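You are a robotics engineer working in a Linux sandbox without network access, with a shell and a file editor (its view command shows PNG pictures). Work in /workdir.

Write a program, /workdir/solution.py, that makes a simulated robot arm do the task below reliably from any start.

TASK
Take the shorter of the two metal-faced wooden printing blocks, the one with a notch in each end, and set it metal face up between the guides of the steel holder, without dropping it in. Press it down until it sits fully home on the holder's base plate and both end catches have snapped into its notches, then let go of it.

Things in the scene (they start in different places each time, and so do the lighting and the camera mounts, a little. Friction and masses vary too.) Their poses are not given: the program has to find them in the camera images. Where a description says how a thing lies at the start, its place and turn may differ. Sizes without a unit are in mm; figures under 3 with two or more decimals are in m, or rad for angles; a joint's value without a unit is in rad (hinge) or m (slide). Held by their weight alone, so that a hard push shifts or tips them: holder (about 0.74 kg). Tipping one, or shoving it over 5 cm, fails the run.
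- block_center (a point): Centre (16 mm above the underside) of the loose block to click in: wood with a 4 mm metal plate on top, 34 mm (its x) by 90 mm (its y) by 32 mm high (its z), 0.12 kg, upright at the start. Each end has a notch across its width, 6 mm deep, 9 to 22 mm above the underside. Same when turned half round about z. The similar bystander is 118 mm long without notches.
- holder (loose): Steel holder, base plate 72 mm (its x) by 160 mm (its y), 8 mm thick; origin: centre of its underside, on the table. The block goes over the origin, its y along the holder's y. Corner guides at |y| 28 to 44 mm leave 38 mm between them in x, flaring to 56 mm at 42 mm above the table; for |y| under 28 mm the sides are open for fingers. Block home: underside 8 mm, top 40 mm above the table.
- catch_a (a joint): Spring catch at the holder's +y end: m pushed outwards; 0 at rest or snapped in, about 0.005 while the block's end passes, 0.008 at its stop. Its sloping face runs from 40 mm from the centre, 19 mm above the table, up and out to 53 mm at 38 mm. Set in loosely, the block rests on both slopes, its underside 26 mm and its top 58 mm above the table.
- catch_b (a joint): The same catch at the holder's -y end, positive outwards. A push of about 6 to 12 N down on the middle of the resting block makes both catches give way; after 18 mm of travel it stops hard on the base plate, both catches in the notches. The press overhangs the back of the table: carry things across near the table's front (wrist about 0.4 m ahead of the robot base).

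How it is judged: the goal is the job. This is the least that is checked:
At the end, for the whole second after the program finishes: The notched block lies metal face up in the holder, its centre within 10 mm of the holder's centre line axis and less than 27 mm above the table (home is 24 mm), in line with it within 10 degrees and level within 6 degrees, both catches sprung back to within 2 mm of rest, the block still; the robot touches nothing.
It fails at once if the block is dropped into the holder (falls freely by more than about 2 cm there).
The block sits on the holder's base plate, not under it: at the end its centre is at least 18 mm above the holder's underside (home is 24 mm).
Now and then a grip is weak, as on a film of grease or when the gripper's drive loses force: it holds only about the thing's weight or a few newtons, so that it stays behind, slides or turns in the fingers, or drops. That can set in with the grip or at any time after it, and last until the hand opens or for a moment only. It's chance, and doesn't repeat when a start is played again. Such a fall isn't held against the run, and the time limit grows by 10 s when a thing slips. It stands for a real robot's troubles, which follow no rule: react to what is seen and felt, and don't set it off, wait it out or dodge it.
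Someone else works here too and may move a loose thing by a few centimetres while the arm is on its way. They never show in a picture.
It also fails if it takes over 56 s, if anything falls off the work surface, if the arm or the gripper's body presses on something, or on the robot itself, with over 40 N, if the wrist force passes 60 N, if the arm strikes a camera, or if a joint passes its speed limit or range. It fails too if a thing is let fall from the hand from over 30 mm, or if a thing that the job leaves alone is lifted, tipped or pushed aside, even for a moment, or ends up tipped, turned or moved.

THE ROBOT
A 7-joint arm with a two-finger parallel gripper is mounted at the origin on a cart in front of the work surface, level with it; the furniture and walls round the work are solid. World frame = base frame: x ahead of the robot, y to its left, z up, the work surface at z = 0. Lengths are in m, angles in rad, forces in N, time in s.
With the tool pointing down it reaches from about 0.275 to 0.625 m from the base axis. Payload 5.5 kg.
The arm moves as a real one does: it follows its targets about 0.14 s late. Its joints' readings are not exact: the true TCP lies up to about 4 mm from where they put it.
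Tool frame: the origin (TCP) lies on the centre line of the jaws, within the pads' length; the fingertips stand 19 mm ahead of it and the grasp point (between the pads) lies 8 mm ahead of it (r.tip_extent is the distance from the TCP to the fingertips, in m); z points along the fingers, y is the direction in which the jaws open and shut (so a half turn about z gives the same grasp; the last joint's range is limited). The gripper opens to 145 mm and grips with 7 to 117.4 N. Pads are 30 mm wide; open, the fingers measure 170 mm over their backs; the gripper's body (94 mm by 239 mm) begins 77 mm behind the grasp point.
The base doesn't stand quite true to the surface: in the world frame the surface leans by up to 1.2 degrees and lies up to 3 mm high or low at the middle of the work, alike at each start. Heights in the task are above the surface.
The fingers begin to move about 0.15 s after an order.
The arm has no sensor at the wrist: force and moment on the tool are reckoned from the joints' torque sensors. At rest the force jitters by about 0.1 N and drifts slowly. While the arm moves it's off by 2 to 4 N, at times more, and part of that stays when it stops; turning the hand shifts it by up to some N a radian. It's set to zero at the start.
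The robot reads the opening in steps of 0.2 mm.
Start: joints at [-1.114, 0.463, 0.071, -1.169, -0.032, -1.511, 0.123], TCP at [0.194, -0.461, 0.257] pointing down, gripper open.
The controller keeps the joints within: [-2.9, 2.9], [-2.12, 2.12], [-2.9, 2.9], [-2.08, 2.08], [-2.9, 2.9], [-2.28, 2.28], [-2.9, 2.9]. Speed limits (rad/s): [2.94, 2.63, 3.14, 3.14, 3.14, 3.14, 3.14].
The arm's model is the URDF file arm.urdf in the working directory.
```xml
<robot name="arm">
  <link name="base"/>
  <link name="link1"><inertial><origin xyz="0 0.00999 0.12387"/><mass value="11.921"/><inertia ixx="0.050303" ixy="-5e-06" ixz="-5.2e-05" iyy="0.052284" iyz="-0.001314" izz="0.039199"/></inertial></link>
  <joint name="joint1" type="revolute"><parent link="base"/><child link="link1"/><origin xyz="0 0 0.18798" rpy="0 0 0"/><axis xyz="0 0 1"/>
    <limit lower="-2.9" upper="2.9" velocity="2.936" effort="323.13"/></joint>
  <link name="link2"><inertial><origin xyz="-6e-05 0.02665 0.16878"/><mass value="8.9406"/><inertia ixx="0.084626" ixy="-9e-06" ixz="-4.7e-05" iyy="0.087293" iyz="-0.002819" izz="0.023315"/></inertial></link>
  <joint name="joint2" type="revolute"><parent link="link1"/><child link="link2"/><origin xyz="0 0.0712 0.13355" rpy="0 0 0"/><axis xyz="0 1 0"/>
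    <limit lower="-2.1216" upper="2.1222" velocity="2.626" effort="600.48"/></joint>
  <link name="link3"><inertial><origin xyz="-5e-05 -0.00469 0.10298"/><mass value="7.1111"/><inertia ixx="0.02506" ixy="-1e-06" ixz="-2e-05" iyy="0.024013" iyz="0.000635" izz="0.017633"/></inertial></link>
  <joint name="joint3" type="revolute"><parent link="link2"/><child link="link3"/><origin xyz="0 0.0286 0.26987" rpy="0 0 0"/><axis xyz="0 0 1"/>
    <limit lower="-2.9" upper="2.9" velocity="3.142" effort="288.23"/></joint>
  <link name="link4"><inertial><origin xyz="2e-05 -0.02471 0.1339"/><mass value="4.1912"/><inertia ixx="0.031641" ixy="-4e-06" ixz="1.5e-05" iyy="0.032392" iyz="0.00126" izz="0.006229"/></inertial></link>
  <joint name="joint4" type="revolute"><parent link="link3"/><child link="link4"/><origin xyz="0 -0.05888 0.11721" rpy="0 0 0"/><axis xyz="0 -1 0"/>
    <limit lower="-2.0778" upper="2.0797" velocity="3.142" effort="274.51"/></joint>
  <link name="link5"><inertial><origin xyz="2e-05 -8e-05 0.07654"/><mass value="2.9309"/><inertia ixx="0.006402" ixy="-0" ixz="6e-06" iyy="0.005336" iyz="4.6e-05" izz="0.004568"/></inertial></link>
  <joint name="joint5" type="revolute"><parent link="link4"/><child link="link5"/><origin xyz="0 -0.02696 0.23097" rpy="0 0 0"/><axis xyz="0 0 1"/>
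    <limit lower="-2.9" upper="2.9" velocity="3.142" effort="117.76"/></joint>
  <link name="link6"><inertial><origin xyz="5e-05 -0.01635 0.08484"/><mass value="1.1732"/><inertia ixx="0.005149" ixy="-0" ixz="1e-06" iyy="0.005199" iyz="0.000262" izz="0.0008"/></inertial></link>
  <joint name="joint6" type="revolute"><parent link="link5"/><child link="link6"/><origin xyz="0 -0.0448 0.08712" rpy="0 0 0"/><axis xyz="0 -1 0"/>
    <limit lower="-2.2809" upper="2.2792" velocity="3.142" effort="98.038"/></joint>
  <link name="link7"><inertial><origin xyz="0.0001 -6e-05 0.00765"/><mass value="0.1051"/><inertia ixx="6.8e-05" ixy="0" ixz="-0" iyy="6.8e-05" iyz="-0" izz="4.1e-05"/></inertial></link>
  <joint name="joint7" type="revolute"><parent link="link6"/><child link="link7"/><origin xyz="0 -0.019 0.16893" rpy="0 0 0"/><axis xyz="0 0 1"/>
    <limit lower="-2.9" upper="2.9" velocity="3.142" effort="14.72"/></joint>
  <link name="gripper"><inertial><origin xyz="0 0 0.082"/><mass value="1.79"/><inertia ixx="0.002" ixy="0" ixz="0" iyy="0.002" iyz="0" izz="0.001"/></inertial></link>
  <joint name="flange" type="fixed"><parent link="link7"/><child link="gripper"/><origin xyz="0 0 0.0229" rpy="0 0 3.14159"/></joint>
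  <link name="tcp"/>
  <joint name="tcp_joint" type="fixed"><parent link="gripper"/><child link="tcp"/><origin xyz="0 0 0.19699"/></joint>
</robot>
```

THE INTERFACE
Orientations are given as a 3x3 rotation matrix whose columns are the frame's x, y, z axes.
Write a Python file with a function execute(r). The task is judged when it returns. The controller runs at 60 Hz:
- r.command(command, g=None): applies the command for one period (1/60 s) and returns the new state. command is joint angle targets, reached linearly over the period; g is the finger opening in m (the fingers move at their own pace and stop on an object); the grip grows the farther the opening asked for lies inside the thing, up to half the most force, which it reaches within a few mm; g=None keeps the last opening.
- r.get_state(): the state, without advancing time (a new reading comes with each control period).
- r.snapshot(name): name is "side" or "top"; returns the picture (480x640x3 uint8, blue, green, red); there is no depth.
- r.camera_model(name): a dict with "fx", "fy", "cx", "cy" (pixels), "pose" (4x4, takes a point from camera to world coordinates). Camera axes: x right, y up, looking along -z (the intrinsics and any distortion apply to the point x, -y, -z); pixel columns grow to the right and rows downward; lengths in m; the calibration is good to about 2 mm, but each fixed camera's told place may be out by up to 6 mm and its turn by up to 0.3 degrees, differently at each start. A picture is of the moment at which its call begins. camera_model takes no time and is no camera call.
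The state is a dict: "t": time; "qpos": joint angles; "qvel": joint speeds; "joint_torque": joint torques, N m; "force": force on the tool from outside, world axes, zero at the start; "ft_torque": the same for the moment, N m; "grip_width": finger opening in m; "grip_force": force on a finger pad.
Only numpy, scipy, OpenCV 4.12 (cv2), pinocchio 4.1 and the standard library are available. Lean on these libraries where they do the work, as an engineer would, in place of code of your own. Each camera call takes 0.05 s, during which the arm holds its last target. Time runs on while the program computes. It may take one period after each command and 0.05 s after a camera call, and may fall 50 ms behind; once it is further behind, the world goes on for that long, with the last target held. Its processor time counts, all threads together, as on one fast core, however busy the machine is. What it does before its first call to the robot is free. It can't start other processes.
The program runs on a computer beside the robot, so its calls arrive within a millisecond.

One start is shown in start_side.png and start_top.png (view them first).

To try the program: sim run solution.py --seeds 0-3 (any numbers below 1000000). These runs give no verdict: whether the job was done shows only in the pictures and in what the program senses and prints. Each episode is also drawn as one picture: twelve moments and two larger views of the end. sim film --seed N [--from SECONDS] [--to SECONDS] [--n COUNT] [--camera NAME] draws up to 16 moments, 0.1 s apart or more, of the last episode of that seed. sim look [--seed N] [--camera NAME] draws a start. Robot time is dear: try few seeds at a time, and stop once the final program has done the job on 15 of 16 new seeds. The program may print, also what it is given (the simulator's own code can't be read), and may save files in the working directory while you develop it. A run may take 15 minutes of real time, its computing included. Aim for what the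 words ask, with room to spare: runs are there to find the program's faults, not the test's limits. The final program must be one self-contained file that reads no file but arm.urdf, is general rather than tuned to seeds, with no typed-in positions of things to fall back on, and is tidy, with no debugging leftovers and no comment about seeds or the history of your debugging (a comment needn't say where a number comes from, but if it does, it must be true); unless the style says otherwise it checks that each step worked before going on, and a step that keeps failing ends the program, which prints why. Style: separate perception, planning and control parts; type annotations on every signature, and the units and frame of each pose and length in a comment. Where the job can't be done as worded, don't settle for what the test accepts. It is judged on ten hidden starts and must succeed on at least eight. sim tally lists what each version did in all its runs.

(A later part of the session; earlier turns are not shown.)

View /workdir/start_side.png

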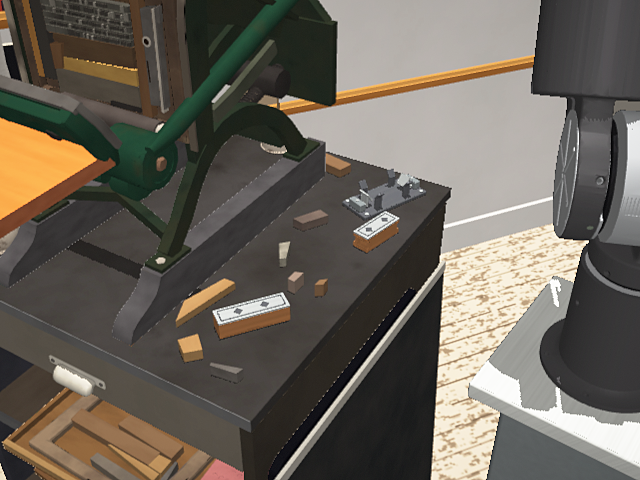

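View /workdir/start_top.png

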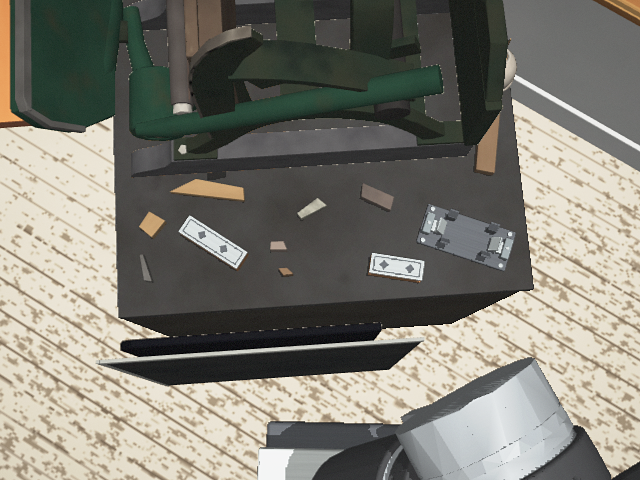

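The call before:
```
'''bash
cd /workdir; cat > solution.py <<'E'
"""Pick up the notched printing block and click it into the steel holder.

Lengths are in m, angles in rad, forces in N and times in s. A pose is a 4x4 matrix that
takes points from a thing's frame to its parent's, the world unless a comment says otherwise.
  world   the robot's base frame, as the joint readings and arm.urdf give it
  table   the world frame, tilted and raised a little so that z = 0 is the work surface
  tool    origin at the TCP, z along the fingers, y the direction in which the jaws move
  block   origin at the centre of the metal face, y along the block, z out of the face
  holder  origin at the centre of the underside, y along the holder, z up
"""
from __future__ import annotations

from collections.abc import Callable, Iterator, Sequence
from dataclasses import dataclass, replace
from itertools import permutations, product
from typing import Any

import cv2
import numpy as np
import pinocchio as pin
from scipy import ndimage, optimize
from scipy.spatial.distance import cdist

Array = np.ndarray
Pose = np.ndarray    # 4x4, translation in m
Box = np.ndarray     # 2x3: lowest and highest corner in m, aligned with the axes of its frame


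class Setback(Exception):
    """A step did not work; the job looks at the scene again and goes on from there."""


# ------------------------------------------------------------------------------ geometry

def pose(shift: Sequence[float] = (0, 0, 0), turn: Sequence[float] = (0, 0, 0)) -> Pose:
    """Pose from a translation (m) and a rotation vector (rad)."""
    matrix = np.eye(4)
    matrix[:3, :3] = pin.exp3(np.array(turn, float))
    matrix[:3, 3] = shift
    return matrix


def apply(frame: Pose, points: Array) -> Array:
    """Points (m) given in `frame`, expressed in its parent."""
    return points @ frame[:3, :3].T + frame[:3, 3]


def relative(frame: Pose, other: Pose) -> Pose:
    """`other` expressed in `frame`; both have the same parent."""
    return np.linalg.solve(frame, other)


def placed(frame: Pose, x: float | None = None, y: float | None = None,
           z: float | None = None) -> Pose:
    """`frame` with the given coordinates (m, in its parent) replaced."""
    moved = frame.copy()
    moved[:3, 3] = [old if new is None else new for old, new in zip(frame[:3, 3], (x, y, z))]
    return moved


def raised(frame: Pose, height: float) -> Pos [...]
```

View /workdir/z.png

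```text
survey 0.9191752690000001 [   0.4985    0.1316    0.0326 -103.1119    0.2494] [ 0.4877 -0.1295  0.0013 20.478   0.2494] True [ 0.3854  0.0443  0.0566  0.0417 -0.3747 -0.0553 -0.1913 -0.5762 -0.0129 -0.5768  0.2846 -0.0348  0.303  -0.2168  0.2909 -0.014  -0.1859  0.1382 -0.2129
  0.2444 -0.3613 -0.2025  0.2268  0.1396  0.0307 -0.3128  0.599 ]
[[ 0.3947 -0.3333  0.    ]
 [ 0.3925  0.3731  0.    ]
 [ 0.7478  0.376   0.    ]
 [ 0.739  -0.3333  0.    ]
 [ 0.6347  0.3482  0.    ]
 [ 0.6368 -0.2418  0.    ]]
b 0.2042113969999999 [   0.5044    0.1301    0.034  -103.0978    0.3112] [ 0.4947 -0.1311  0.0033 20.5409  0.3112] [ 0.5645  0.8177  0.1396  0.8203 -0.5615  0.0001 -0.7584  0.0283 -0.0962 -0.179   0.7344 -0.004   0.8157 -0.398   0.2155 -0.0357 -0.179   0.0242 -0.2276
  0.2272 -0.3418 -0.1097  0.2786  0.0248  0.0069 -0.3254  0.6076 -0.1301 -0.1984]
hover 0.1549118970000003 [   0.5046    0.1298    0.0341 -103.1014    0.2996] [ 0.4943 -0.1313  0.0034 20.5388  0.2996] [ 0.5901  0.8413  0.1605  0.843  -0.5919 -0.041  -0.7427 -0.0227 -0.1257 -0.0648  0.754  -0.1865  0.8554 -0.3984  0.1766 -0.0527 -0.1886  0.     -0.2259
  0.2485 -0.3374 -0.1001  0.2624  0.0323  0.0317 -0.3275  0.6089 -0.1189  0.206  -0.0102 -0.4304]
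b 1.0 0.80779755 [-0.0001  0.      0.      0.0171  0.    ]
b 0.24961239099502563 0.7122276 [ 0. -0.  0. -0.  0.]
hover 0.6378762125968933 0.66529596 [-0.0002 -0.002   0.     -0.2113  0.    ]
hover 1.0 0.58792883 [-0.     -0.     -0.     -0.0044  0.    ]
down 0.5999497771263123 0.6787156 [-0.0002 -0.0019  0.     -0.3564  0.    ]
down 1.0 0.59635323 [-0.0002  0.     -0.     -0.0379  0.    ]
closed 0.2711830735206604 0.64526165 [-0.0041 -0.0038  0.      0.0679  0.    ]
closed 0.9997880458831787 0.58736885 [-0.      0.      0.     -0.0008  0.    ]
lift 0.7200557589530945 0.2436962 [0.    0.004 0.    0.    0.   ]
lift 1.0 0.5890508 [-0.      0.      0.     -0.0036  0.    ]
over 1.0 0.15792021 [ 0.0061  0.0001 -0.      0.136   0.    ]
over 0.6648205518722534 0.5599882 [ 0.006  -0.0062 -0.     -1.4881  0.    ]
obs 0.0841453780000001 30113
[ WARN:0@3.323] global loadsave.cpp:1063 imwrite_ Unsupported depth image for selected encoder is fallbacked to CV_8U.
Traceback (most recent call last):
  File "/workdir/off.py", line 33, in <module>
    print(j.planner.choose_grasp(j.arm.target,sc,o),time.process_time()-t)
          ~~~~~~~~~~~~~~~~~~~~~~^^^^^^^^^^^^^^^^^^^
  File "/workdir/solution.py", line 695, in choose_grasp
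    raise Setback("no grasp leaves room for the hand at both the block and the holder")
solution.Setback: no grasp leaves room for the hand at both the block and the holder
```

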